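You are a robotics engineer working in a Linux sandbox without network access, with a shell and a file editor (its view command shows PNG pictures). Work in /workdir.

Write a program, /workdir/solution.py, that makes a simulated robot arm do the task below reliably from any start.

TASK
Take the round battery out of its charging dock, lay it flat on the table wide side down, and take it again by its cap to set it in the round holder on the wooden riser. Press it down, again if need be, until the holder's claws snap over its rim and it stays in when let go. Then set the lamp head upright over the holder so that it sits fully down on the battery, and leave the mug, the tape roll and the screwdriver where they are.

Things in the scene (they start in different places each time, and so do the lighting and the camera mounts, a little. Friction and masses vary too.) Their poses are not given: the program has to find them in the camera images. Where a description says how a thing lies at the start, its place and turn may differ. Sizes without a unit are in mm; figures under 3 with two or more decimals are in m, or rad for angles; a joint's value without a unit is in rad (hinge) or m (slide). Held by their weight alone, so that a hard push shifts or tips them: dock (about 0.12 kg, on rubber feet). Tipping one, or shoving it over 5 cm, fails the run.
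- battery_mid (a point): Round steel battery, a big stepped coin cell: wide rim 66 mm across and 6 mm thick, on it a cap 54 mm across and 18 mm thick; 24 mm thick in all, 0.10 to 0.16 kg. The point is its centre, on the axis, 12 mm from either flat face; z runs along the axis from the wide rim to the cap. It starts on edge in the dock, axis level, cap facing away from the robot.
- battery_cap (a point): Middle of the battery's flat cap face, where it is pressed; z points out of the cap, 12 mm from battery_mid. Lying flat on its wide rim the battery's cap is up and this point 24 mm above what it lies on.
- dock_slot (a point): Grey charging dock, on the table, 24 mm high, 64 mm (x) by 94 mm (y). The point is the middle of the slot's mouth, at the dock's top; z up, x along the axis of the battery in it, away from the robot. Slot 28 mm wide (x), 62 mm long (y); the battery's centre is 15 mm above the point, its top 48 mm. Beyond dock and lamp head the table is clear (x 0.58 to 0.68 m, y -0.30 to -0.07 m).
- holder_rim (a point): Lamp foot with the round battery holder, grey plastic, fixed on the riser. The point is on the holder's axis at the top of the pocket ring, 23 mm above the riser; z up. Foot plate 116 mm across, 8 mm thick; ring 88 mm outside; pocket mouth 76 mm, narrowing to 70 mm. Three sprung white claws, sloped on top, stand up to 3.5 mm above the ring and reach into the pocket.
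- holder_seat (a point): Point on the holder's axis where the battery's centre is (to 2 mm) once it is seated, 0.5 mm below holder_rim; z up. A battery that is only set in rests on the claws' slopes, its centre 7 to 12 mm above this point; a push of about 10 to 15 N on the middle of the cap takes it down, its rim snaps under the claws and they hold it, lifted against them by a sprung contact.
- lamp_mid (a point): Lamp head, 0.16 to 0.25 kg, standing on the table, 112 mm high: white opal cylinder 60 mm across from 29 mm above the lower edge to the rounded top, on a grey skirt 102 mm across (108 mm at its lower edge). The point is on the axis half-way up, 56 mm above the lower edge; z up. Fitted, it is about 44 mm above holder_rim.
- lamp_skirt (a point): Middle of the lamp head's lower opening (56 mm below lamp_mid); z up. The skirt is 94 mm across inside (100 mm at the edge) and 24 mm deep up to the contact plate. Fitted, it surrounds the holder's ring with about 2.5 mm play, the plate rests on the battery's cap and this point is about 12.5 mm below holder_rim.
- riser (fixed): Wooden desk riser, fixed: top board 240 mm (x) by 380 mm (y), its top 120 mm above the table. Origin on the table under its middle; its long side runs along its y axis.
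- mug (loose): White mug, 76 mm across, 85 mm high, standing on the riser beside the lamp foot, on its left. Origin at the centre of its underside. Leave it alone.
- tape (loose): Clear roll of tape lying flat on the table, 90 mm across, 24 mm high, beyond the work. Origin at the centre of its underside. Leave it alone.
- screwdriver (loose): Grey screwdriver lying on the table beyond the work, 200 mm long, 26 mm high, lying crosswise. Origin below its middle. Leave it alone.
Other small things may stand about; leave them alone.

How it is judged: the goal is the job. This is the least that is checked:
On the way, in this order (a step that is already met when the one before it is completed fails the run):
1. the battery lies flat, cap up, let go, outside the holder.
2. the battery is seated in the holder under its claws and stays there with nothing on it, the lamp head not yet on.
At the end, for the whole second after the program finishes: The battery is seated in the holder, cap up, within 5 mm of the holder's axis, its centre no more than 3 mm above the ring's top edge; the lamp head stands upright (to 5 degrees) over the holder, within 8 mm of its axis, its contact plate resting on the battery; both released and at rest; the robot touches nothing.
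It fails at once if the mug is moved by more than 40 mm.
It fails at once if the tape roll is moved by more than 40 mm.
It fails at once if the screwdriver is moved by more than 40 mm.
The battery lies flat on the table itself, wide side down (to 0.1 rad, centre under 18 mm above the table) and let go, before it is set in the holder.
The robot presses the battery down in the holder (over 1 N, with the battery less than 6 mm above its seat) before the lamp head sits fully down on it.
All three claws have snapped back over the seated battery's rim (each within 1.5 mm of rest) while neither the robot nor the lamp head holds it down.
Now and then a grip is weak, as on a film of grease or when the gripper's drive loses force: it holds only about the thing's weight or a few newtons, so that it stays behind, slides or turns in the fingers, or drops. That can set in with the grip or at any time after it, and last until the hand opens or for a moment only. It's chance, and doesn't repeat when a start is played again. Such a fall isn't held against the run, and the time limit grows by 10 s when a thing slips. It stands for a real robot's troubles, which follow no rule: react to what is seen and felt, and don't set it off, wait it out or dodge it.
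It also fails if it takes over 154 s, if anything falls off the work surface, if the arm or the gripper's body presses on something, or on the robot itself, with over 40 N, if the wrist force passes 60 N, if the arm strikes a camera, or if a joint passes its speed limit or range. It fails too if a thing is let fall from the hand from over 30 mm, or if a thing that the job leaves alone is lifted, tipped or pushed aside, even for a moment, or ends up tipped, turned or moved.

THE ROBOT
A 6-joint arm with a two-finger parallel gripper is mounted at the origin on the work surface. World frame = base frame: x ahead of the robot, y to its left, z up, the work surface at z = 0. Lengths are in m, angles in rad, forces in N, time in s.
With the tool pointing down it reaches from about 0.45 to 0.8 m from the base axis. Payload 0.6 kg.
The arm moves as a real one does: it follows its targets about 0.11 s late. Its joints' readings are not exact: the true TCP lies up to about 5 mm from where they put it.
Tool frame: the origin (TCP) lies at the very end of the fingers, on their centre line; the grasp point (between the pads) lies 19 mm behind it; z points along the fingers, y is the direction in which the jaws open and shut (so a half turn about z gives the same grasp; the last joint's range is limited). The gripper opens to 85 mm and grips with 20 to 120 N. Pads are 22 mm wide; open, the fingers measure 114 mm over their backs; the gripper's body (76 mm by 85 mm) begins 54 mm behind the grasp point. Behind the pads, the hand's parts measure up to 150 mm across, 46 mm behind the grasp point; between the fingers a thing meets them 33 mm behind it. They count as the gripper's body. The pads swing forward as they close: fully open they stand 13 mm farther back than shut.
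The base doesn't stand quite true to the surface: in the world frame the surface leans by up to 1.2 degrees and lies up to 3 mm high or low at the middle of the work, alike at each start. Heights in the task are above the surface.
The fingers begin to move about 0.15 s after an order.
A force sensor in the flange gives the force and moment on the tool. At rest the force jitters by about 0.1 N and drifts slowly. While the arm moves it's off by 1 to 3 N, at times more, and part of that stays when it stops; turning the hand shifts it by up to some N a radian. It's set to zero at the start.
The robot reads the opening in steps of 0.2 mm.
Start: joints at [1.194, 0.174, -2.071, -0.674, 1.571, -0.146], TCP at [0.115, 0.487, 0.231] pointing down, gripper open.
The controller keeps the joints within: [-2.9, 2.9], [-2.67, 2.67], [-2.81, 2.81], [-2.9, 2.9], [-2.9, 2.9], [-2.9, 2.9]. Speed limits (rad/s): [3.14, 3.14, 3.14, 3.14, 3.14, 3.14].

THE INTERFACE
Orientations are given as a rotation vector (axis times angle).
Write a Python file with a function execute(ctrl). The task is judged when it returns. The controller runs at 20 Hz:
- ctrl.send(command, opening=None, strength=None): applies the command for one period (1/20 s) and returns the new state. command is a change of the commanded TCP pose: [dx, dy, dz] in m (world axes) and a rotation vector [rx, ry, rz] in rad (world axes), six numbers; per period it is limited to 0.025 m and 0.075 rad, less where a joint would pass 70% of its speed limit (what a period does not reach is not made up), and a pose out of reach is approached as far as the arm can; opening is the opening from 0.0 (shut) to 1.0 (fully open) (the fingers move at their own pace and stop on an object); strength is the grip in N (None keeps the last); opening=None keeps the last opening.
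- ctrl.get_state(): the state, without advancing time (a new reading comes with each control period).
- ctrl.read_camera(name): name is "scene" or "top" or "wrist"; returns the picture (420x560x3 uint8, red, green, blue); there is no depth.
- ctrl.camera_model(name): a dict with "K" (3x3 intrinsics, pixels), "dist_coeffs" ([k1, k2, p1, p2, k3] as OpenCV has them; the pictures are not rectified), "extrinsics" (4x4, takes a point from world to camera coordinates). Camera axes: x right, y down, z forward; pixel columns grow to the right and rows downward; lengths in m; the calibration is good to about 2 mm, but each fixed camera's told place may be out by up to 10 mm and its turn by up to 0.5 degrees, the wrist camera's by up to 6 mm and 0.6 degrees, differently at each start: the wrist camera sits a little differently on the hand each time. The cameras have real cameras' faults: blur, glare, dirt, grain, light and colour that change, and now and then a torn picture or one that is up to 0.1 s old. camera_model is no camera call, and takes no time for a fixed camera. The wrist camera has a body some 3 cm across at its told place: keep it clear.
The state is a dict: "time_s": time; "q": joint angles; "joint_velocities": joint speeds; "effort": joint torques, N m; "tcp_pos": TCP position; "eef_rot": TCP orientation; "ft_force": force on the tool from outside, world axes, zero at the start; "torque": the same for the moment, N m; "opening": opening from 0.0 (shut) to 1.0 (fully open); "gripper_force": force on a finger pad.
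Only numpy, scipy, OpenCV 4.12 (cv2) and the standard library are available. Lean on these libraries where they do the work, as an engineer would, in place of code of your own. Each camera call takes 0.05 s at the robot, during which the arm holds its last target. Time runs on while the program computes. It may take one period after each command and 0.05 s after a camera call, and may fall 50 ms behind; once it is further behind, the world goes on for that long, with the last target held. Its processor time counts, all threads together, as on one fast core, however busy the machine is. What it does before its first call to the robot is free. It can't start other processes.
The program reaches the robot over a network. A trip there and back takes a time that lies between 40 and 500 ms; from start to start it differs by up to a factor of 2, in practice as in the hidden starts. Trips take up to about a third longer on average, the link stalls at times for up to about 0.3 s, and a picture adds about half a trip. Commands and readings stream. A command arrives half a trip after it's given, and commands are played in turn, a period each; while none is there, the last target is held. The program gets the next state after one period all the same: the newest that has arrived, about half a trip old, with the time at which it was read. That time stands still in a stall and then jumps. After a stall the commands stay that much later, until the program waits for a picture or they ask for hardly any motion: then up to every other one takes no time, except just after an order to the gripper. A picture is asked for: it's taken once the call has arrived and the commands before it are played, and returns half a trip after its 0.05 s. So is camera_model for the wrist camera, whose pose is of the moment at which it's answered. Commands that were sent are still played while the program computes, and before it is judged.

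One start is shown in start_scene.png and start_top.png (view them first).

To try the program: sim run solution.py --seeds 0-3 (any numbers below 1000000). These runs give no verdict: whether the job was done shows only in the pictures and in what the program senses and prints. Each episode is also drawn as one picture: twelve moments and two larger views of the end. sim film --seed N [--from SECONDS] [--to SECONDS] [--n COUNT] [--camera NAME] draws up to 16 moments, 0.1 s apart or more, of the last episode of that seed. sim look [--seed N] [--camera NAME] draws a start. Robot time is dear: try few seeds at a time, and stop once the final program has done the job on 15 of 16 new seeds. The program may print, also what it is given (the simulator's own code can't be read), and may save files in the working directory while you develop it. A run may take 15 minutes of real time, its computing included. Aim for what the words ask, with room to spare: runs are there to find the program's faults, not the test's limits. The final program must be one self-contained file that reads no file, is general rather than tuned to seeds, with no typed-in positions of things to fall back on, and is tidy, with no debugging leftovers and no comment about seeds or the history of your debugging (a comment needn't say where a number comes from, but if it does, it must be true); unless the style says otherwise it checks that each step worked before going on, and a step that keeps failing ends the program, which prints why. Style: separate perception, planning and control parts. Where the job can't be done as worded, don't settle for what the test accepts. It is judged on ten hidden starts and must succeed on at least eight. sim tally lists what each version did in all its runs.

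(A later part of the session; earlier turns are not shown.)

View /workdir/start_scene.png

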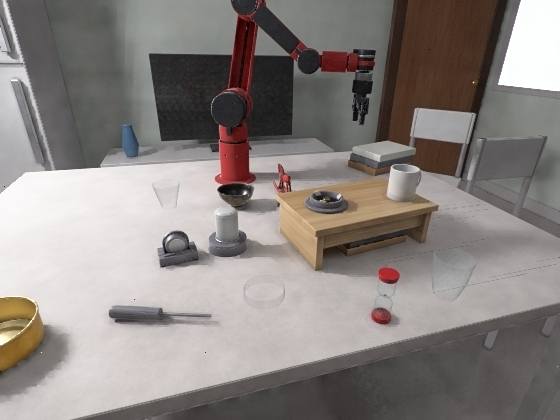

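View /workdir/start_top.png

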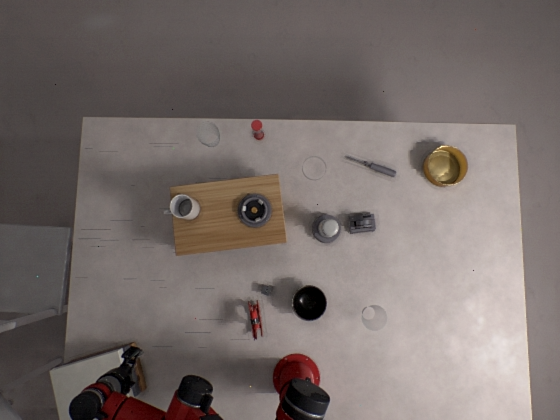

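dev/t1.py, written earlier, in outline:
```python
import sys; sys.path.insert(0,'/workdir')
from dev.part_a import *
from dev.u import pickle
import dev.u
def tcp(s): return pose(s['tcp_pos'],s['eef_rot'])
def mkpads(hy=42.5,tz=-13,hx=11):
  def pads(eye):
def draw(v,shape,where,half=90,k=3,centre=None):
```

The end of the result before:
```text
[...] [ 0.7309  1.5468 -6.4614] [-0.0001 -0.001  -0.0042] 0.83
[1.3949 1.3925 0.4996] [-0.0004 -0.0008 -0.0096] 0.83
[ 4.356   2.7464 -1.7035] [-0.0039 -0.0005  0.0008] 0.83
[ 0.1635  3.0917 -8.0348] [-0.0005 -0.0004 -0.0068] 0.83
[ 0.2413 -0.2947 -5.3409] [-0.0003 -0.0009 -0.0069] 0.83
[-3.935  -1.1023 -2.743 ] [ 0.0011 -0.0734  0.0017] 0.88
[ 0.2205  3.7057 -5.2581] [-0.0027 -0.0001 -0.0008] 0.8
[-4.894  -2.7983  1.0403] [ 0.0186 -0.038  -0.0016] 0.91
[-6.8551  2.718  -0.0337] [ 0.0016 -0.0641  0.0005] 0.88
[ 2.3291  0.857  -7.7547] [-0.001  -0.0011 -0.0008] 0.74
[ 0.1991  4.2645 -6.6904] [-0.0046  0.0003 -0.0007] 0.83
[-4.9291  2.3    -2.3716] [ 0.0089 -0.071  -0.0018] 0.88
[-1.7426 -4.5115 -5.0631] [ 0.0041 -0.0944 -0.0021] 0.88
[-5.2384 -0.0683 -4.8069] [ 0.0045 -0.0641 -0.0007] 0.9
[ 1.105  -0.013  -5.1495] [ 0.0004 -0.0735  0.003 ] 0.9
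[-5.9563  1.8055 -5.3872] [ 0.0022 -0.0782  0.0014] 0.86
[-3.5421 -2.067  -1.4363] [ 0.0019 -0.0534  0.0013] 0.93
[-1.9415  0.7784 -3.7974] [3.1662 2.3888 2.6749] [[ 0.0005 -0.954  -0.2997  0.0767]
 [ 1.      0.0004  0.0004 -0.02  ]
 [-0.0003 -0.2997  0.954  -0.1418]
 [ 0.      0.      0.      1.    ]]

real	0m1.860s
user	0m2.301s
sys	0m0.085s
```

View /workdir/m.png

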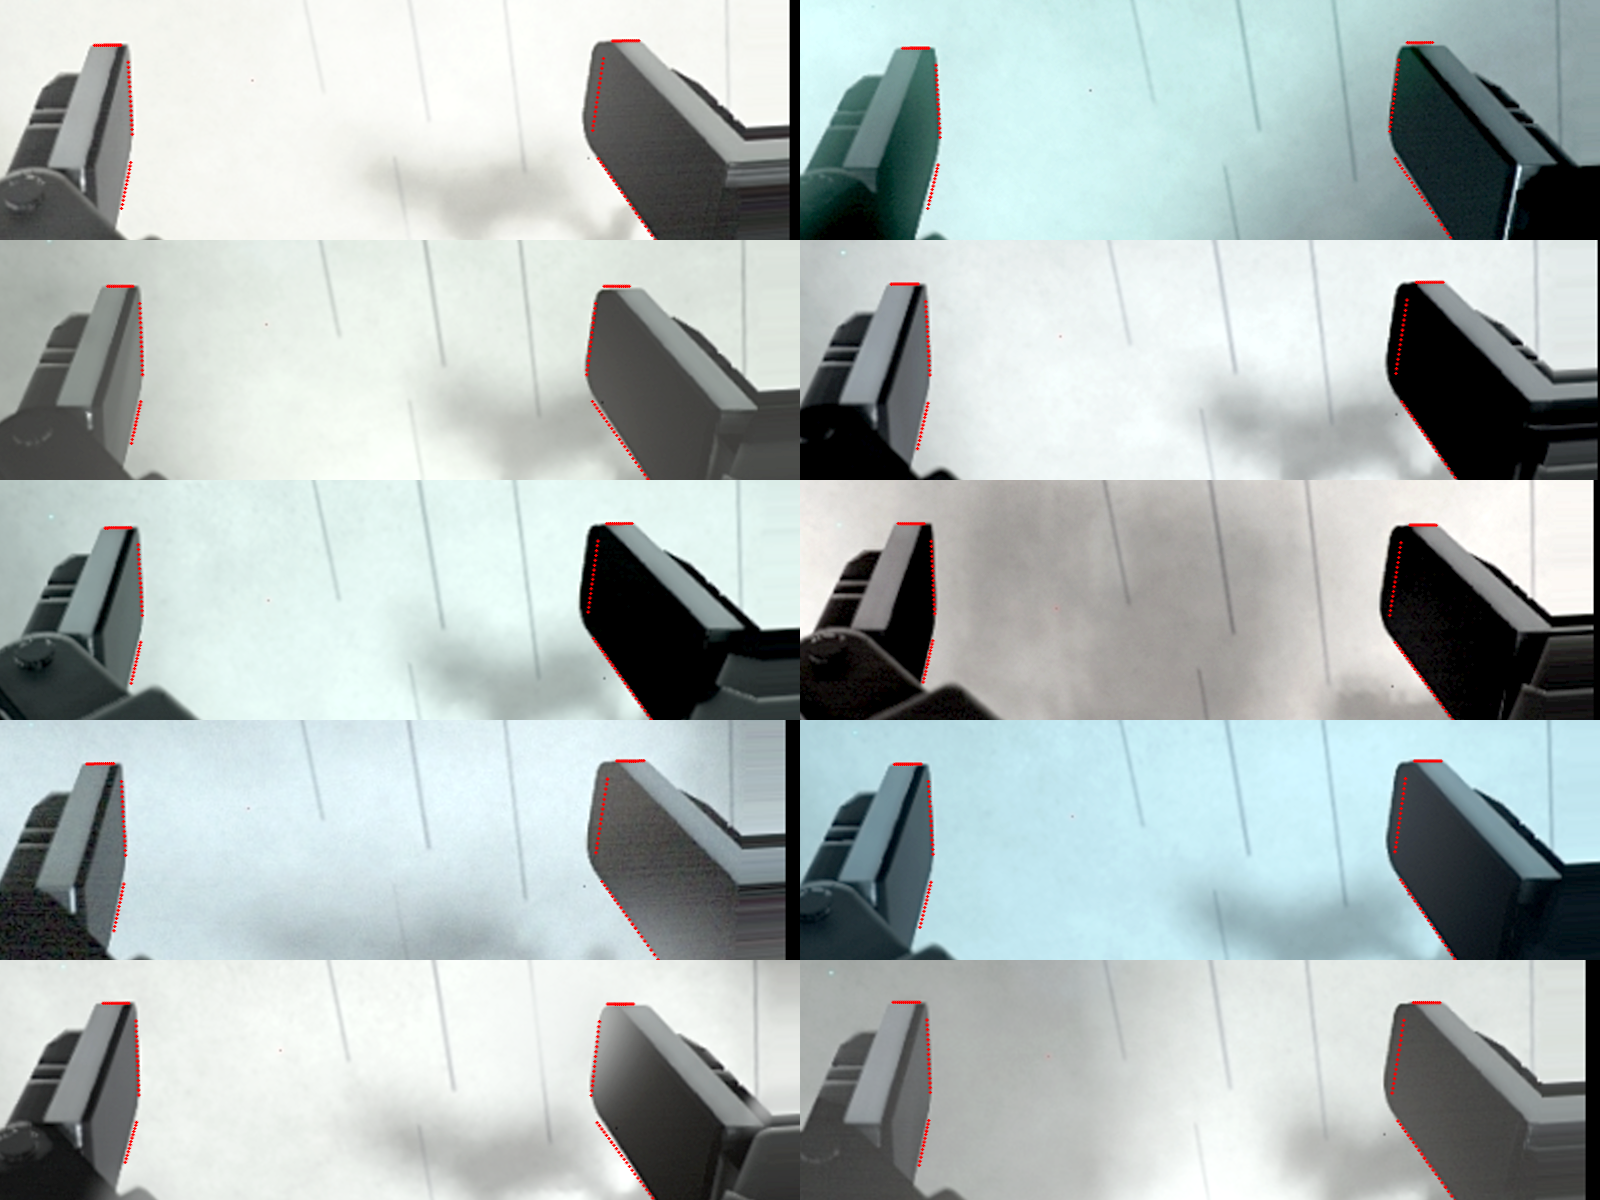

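```bash
cd /workdir; cat > dev/t2.py <<'E'
from t1 import *
L,V=pickle.load(open('/workdir/data/p1.pkl','rb'))
mount0=inverse(tcp(D[1]['s']))@inverse(D[1]['wrist'][1]['extrinsics'])
blind=np.zeros((420,560),'uint8'); blind[285:,:235]=1; blind[285:,435:]=1
def holder(eye,r=58,ro=44,ri=38,rg=10,zg=15):
    foot=np.vstack([circle(r*MM,8*MM),circle(r*MM,0)])
    foot=past_cylinder(past_cylinder(foot,eye,r*MM,0,8*MM),eye,44*MM,0,23*MM)
    return np.vstack([foot,circle(ro*MM,23*MM),circle(ri*MM,23*MM),circle(rg*MM,zg*MM,-1,1.5*MM)])
vs=[View(v[1],v[2],tcp(v[3])@mount0,blind) for v in V[:17]]
if __name__=='__main__':
  ims=[];W=[]
  for v in vs[:4]:
    w=search(v,holder,[pose([.574,.217,.12+z*MM]) for z in (-8,-4,0,4,8)],.025,MM)
    w,q=refine([v],holder,w,[.005]*3+[0]*3); print(place(w)*1e3,q); W.append(w); ims.append(draw(v,holder,w,105,3))
  def cam(i,x): return tcp(V[i][3])@pose(x[:3]*MM,x[3:6]*MM)@mount0
  x=np.r_[np.zeros(6),np.mean([place(w) for w in W],0)*1e3,0,0]
  wh=lambda x:pose(x[6:9]*MM,[x[9]*MM,x[10]*MM,0])
  M=[v.match(holder,w,2) for v,w in zip(vs,W)]
  def res(x):
    o=[x[:3]/3,x[3:6]/4,x[9:]/15]
    for i,(p,f,n,q) in enumerate(M):
        vs[i].camera=cam(i,x); o.append(((vs[i].project(apply(wh(x),p))-f)*n).sum(1)*q**.5)
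    return np.concatenate(o)
  for it in range(4):
    x=least_squares(res,x,loss='soft_l1',f_scale=.7).x; r=res(x); print(x,np.std(r))
    M=[v.match(holder,wh(x),2) for v in vs[:4]]
  ims+=[draw(v,holder,wh(x),105,3) for v in vs[:4]]
  sheet('m.png',[ims[i] for i in (0,1,2,4,5,6)],3)
E
time python3 dev/t2.py
```

View /workdir/m.png

```text
[578.7283 202.6319 119.2847] 0.8680922389030457
[578.6096 202.7261 120.4754] 0.819243848323822
[578.5247 196.9539 119.7774] 0.6962141990661621
[583.9742 204.5335 120.4403] 0.7699023485183716
[  4.2366   2.8031   0.0889  -1.0619  -3.2717  -0.0527 582.6314 199.9324 120.2945  13.3215   3.1412] 0.7924094332126405
[  4.2355   2.8028   0.0662  -0.865   -3.2685  -0.0489 582.641  200.0184 120.2883  16.9596   1.9984] 0.7953808350676486
[  4.2277   2.7949   0.0695  -0.9139  -3.2503  -0.0566 582.6517 200.0461 120.3146  18.5385   0.9722] 0.7965513174910545
[  4.2211   2.8147   0.0656  -0.6554  -3.2674  -0.0561 582.6523 200.0602 120.3096  19.0906   0.6589] 0.8045139653318711

real	0m1.848s
user	0m2.418s
sys	0m0.336s
```

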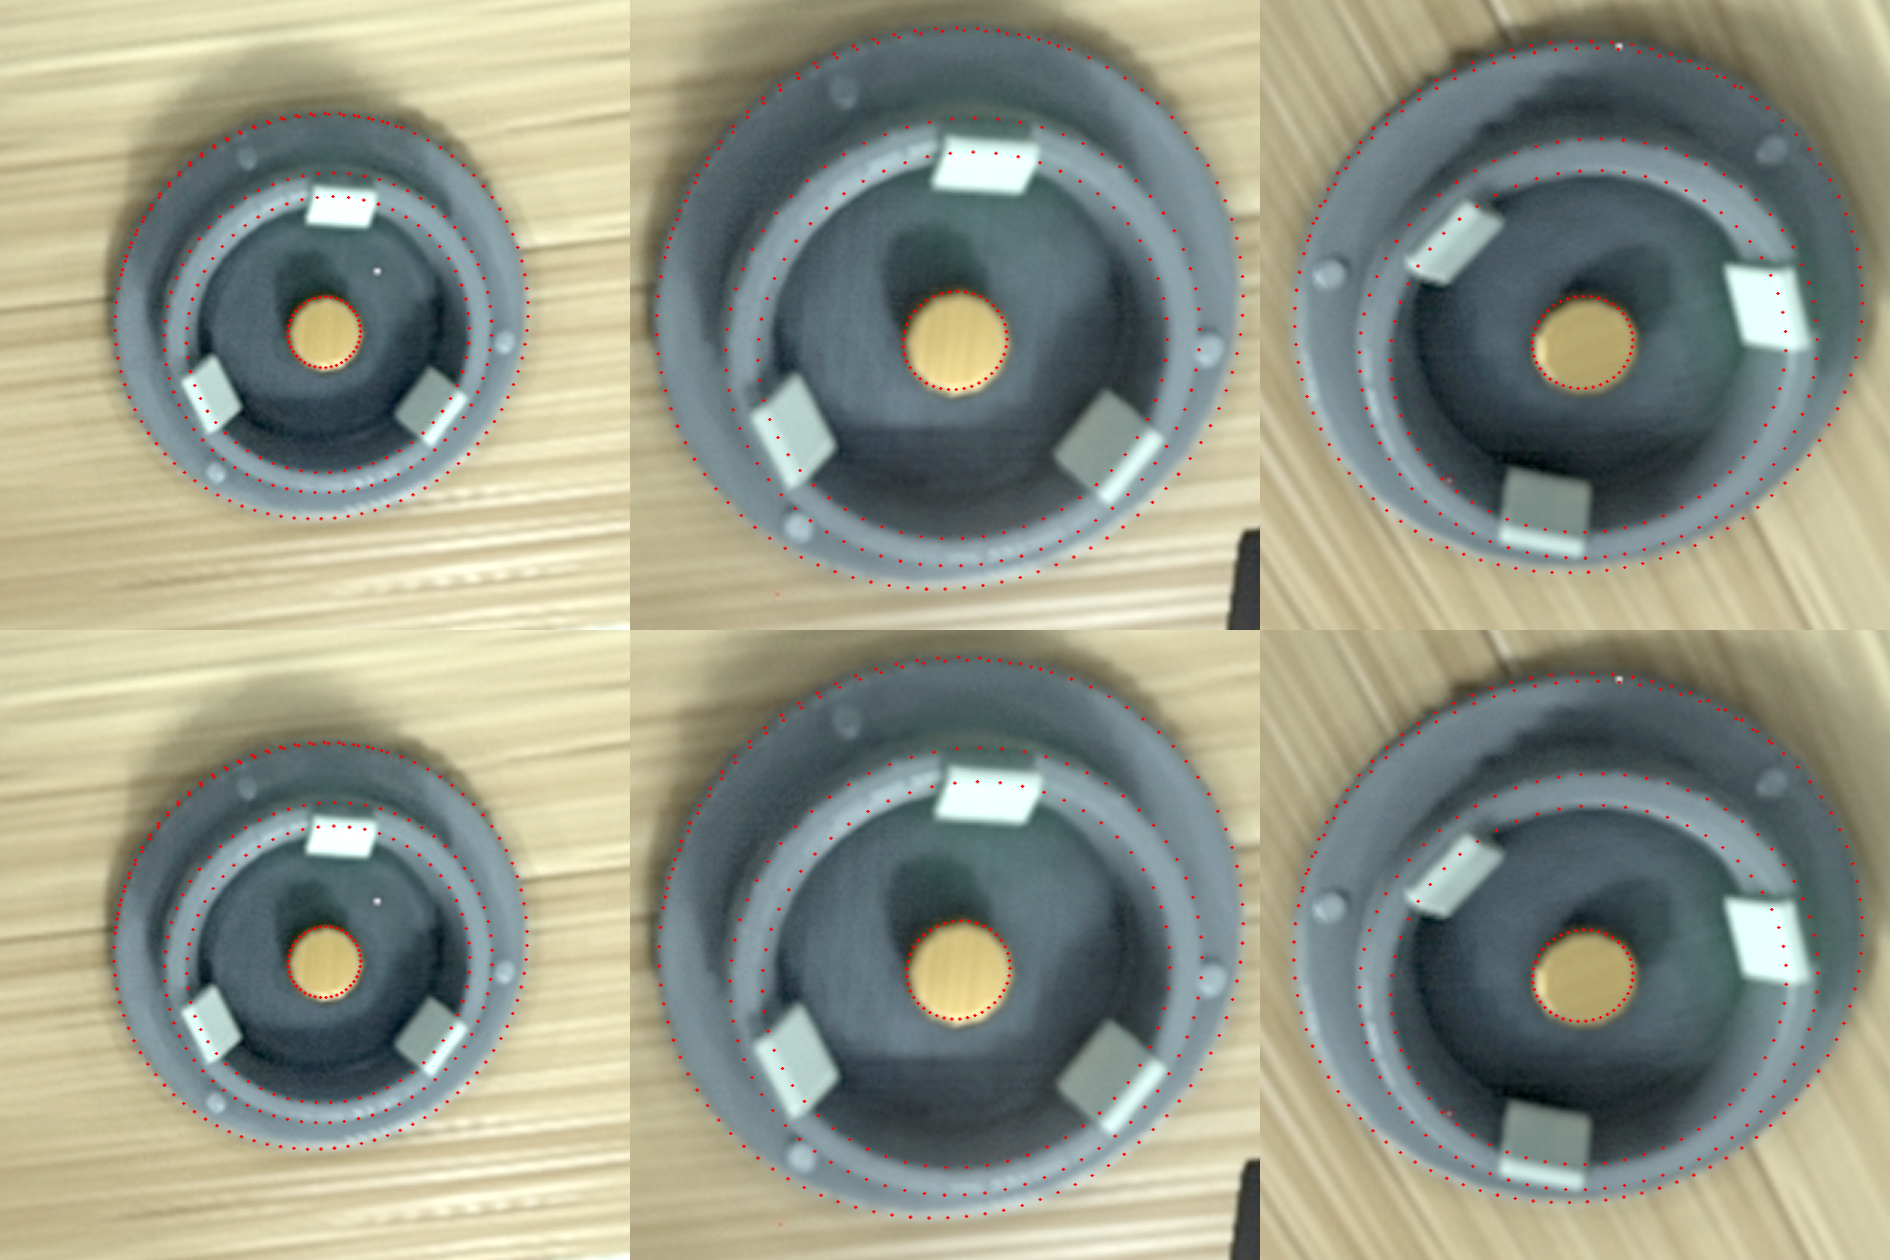

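```bash
cd /workdir; cat > dev/t3.py <<'E'
from t1 import *
def mk(g):
  hy,tz,xb,xt,tilt=g*MM
  def pads(eye):
    out=[]
    for sd in(-1,1):
        y=sd*hy;z=tz; l=(16 if sd<0 else 28)*MM
        out+=[line((7*MM,y,z),(-7*MM,y,z),Z,1,MM*.99),line((-xb,y,z-4*MM),(-xb,y+sd*tilt*l/.03,z-l),-X,1,MM*.99),line((xt,y+sd*2*MM,z),(xt,y+sd*6*MM,z),Z,1,MM/3.05)]
    return np.vstack(out)
  return pads
vs=[View(d['wrist'][0],d['wrist'][1],inverse(tcp(d['s']))@inverse(d['wrist'][1]['extrinsics'])) for d in D]
g=np.array([42.5,-13,9.5,11,0.])
for it in range(4):
  pads=mk(g);W=[];Q=[]
  for v in vs:
    w=search(v,pads,[pose(Z*z*MM) for z in range(-10,11,2)],10*MM,.5*MM)
    w,q=refine([v],pads,w,[.005]*3+[.001,.001,.002]);W.append(w);Q.append(q)
  M=[v.match(pads,w,3) for v,w in zip(vs,W)]
  def res(x):
    P=mk(x[:5])(0)[:,:3]; o=[]
    for v,(p,f,n,q),e in zip(vs,M,x[5:].reshape(-1,6)):
        if len(p)!=len(P): continue
        cam=pose(place(v.camera)+e[:3]*MM,e[3:]*MM)@pose(rotvec=rotvec_of(v.camera))
        l=apply(inverse(cam),P); px=l[:,:2]/l[:,2:]*v.K[0,0]+v.K[:2,2]
        o+=[((px-f)*n).sum(1)*q**.5*2,e[:3]/3,e[3:]/4]
    return np.concatenate(o)
  r=least_squares(res,np.r_[g,np.zeros(120)],loss='soft_l1',max_nfev=15); g=r.x[:5]; print(g,r.fun.std(),np.mean(Q))
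e=r.x[5:].reshape(-1,6); print(np.c_[e,norm(e[:,:3],axis=1),[place(w)*-1e3 for w in W],Q])
sheet('m.png',[draw(v,pads,w,(200,60),2) for v,w in zip(vs[:10],W)],2)
E
time python3 dev/t3.py
```

View /workdir/m.png

```text
[ 41.9728 -16.2166   9.8926   9.5305  -0.0236] 0.7152196194466787 0.9897044211626053
[ 41.5873 -17.3386   9.3082   9.9264  -0.0151] 0.8613450701044348 0.9898239523172379
[ 41.379  -18.0555   8.8478  10.3017  -0.014 ] 0.800556482393777 0.9898079842329025
[ 41.2453 -18.5064   8.5435  10.531   -0.0195] 0.9255735695309696 0.9897905856370925
[[ 1.9562 -2.256   0.3322  0.0034  0.285   0.5175  3.0044  2.2524 -2.2438  0.4724  0.998 ]
 [ 1.2173  3.3302 -0.2198 -0.6638  0.1426  0.0243  3.5525  1.3209  3.4468 -0.2022  0.9981]
 [ 3.5907 -1.0908 -1.6075  0.3106  0.2434 -0.3465  4.0825  3.5899 -1.2617 -1.6634  0.9954]
 [-1.3531 -0.6082  1.1655 -0.0621 -0.0377  0.3876  1.8866 -1.3347 -0.639   1.25    0.9971]
 [-2.2084 -0.5437 -4.9705 -0.2199 -0.6383  0.2931  5.4661 -2.0336 -0.519  -5.5229  0.9968]
 [-5.0682 -1.7266 -3.614   0.0871 -0.8566  0.2788  6.4598 -4.8822 -1.8328 -3.561   0.9952]
 [-0.8297 -2.1555  2.7158  0.1559  0.1489  0.5855  3.5651 -0.7572 -2.2047  2.8604  0.9959]
 [-1.0273  1.1077  0.327  -0.3427 -0.0726  0.2805  1.5457 -0.9559  1.1582  0.3911  0.9973]
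 [ 0.7122  1.6449  0.1847  0.0112  0.0767 -0.4564  1.802   0.6249  1.5673  0.2719  0.9958]
 [-0.7884 -2.6556  0.2105  0.3947 -0.0953  0.2344  2.7782 -0.8586 -2.8014  0.2806  0.9551]
 [ 2.2984  3.0882 -3.5101 -0.6553 -0.0309 -0.0475  5.2096  2.4687  3.1892 -3.8002  0.9979]
 [ 3.571  -1.9085 -2.1314  0.2874  0.2112 -0.1358  4.5758  3.6981 -2.125  -2.3885  0.9606]
 [-2.7709  0.1068  2.2285 -0.0583 -0.1152  0.2685  3.5575 -2.8398  0.0661  2.3128  0.9589]
 [-0.7461 -3.1686  1.5952  0.6084  0.0233  0.1192  3.6251 -0.8265 -3.3536  1.7396  0.9974]
 [ 1.6386 -1.7328 -0.3005  0.0436  0.1719  0.3584  2.4037  1.6939 -1.7885 -0.2416  0.994 ]
 [-1.8745  4.7147  2.2347 -0.6591 -0.0238 -0.145   5.544  -1.9751  4.8375  2.5406  0.9979]
 [ 2.1061  0.6218  2.0942  0.0507  0.4027 -0.1717  3.0345  2.1476  0.5682  2.2363  0.9968]
 [-3.9845  0.6206  2.2225  0.1768 -0.2929 -0.188   4.6045 -4.2768  0.5115  2.6471  0.9982]
 [ 2.5692 -1.1513  2.6541  0.3809  0.4976 -0.1548  3.8692  2.5493 -1.2739  2.8247  0.972 ]
 [ 0.8708  2.6092 -1.1734 -0.0664 -0.0219 -0.6892  2.9905  0.776   2.5512 -1.1267  0.9972]]

real	0m17.695s
user	0m34.514s
sys	0m1.050s
```

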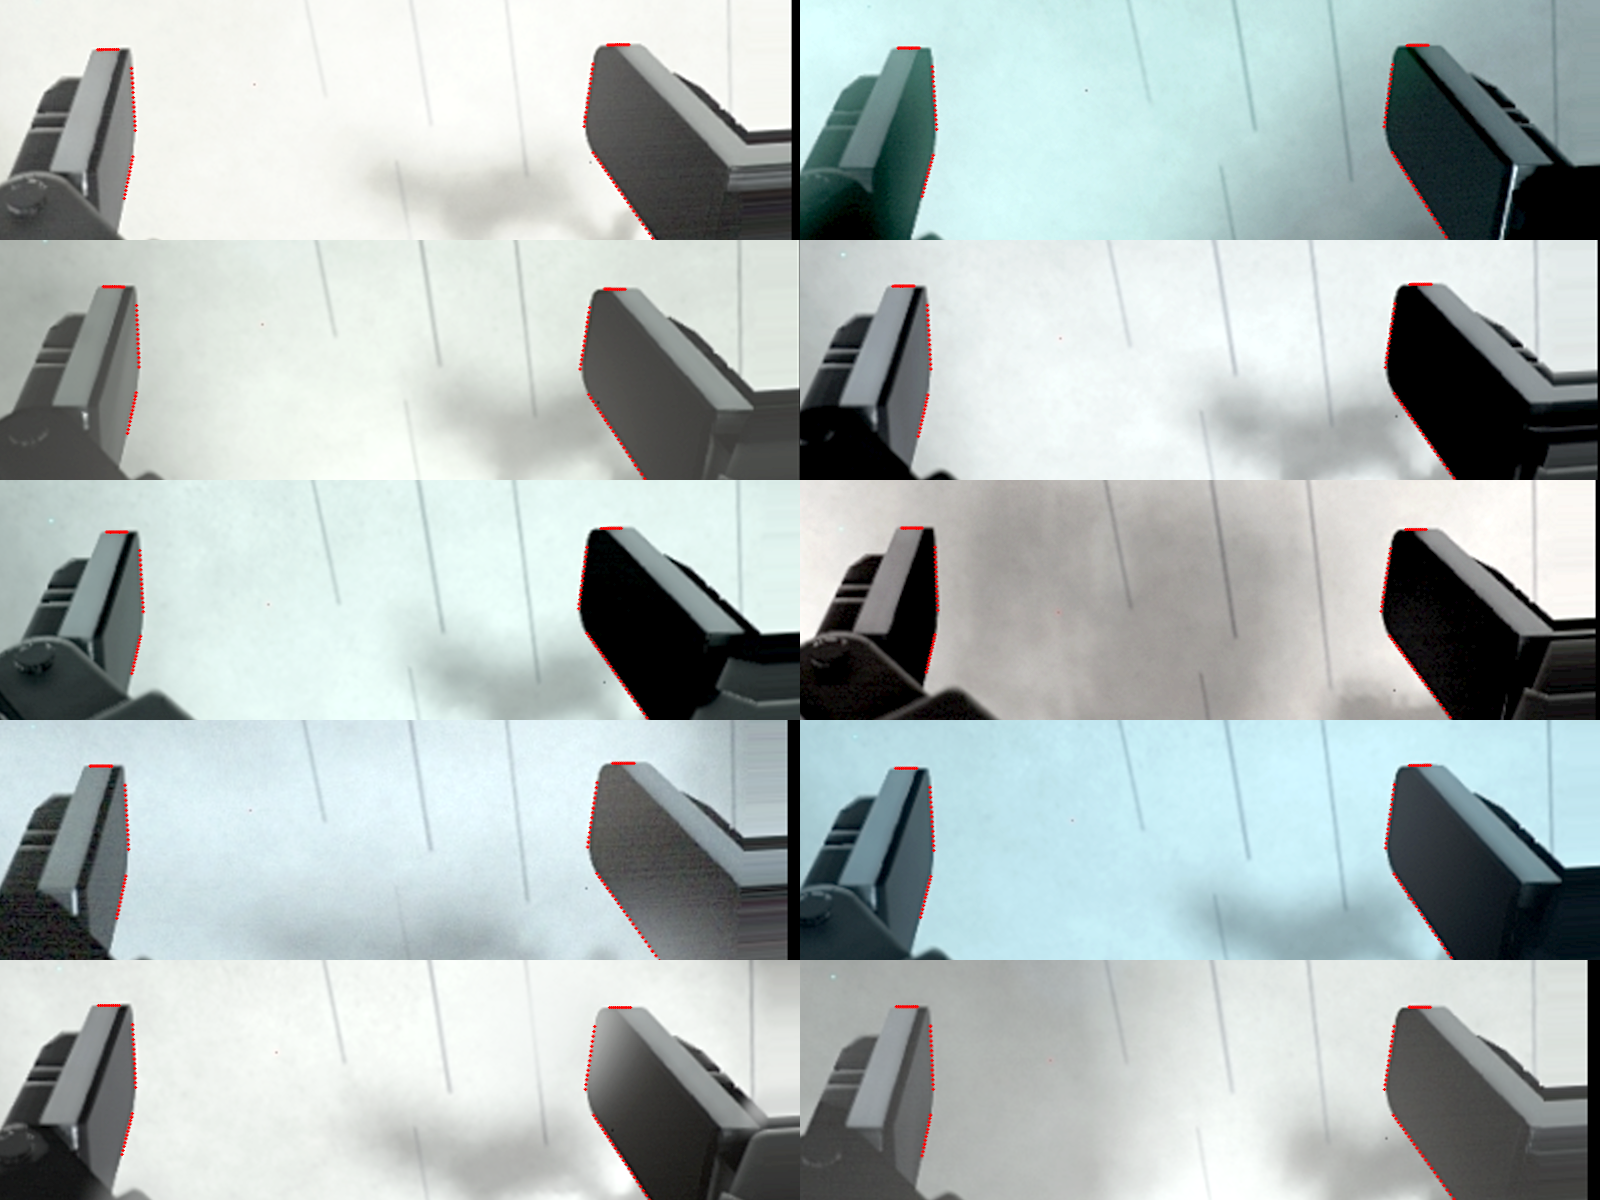

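```bash
cd /workdir; cat > dev/t4.py <<'E'
from t2 import *
mount=pose([.003,.003,0])@mount0
for i,v in enumerate(vs): v.camera=tcp(V[i][3])@mount
def battery(eye):
    rows=np.vstack([circle(RIM_RADIUS,-.012,0,.003),circle(RIM_RADIUS,-.006,0,.003),circle(CAP_RADIUS,.012,0,.003),circle(CAP_RADIUS,-.006,0,.003),flanks(CAP_RADIUS,-.006,.012,eye)])
    return past_cylinder(past_cylinder(rows,eye,RIM_RADIUS,-.012,-.006),eye,CAP_RADIUS,-.006,.012)
DB=pose(Z*.039,Y*np.pi/2)
def docked(eye):
    return past_box(moved(DB,battery(apply(inverse(DB),eye))),eye,(-.032,-.047,0),(.032,.047,.024))
def dock(eye):
    r=np.vstack([rectangle((-.032,-.047),(.032,.047),.024),line((.014,-.047,.024),(.014,.047,.024),X)])
    return np.vstack([r,docked(eye)])
w=search(vs[7],dock,[pose([.49,-.16,z],Z*a) for a in np.arange(-.2,.2,.03) for z in (-.004,0,.004)],.025,.001)
w,q=refine([vs[7]],dock,w,[.005]*3+[0,0,.05]); print(place(w),rotvec_of(w),q)
for i in (4,5,6,7,8,9):
    w2,q=refine([vs[i]],dock,w,[.005]*3+[0,0,.05]); print(i,place(w2)*1e3,rotvec_of(w2),q)
w,q=refine([vs[i] for i in (5,6,7,8,9)],dock,w,[.005]*3+[0,0,.05]); print(place(w),rotvec_of(w),q)
def ortho(v,w,z,h=60,k=5):
    g=(np.arange(2*h*k)/k-h)*MM; P=np.stack([*np.meshgrid(-g,-g,indexing='ij'),np.full((len(g),)*2,z)],-1)
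    im=cv2.remap(v.image,v.project(apply(w,P)).astype('float32'),None,cv2.INTER_CUBIC).astype(float)
    im=np.clip((im/np.percentile(im,99.5))**.7*255,0,255).astype('uint8'); im[::50,::5]=(255,0,0); im[::5,::50]=(255,0,0); return im
sheet('m.png',[draw(vs[i],dock,w,100,3) for i in (6,7,9)]+[ortho(vs[i],w,.024) for i in (6,5,7)],3)
def lamp(eye):
    r=np.vstack([circle(.054,0),circle(.051,.029),circle(.03,.029),circle(.03,.1),flanks(.03,.029,.1,eye)])
    return past_cylinder(past_cylinder(r,eye,.051,0,.029),eye,.03,.029,.1)
w=search(vs[6],lamp,[pose([.37,-.25,z]) for z in (-.004,0,.004)],.025,.001)
w,q=refine(vs[4:8],lamp,w,[.005]*3+[0]*3); print(place(w),q)
sheet('m2.png',[draw(vs[i],lamp,w,100,3) for i in (4,5,6,7,8,9)],3)
E
time python3 dev/t4.py
```

View /workdir/m.png

View /workdir/m2.png

```text
[ 0.4867 -0.1729 -0.0028] [ 0.     0.    -0.049] 0.8074446320533752
4 [ 485.821  -172.5813   -4.2862] [ 0.      0.     -0.0514] 0.7973118424415588
5 [ 489.0125 -170.8027   -5.3985] [ 0.      0.     -0.0493] 0.7900305986404419
6 [ 486.4098 -173.7816   -1.6554] [ 0.      0.     -0.0384] 0.5369560718536377
7 [ 486.5451 -172.9289   -3.1084] [ 0.      0.     -0.0494] 0.8066776394844055
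8 [ 484.9601 -173.2764   -3.2545] [ 0.      0.     -0.0475] 0.653860330581665
9 [ 482.5431 -173.4712   -4.19  ] [ 0.      0.     -0.0418] 0.49724140763282776
[ 0.488  -0.1725 -0.    ] [ 0.      0.     -0.0523] 0.6686477661132812
[ 0.3689 -0.2557  0.0009] 0.8346796631813049

real	0m2.477s
user	0m2.471s
sys	0m0.524s
```

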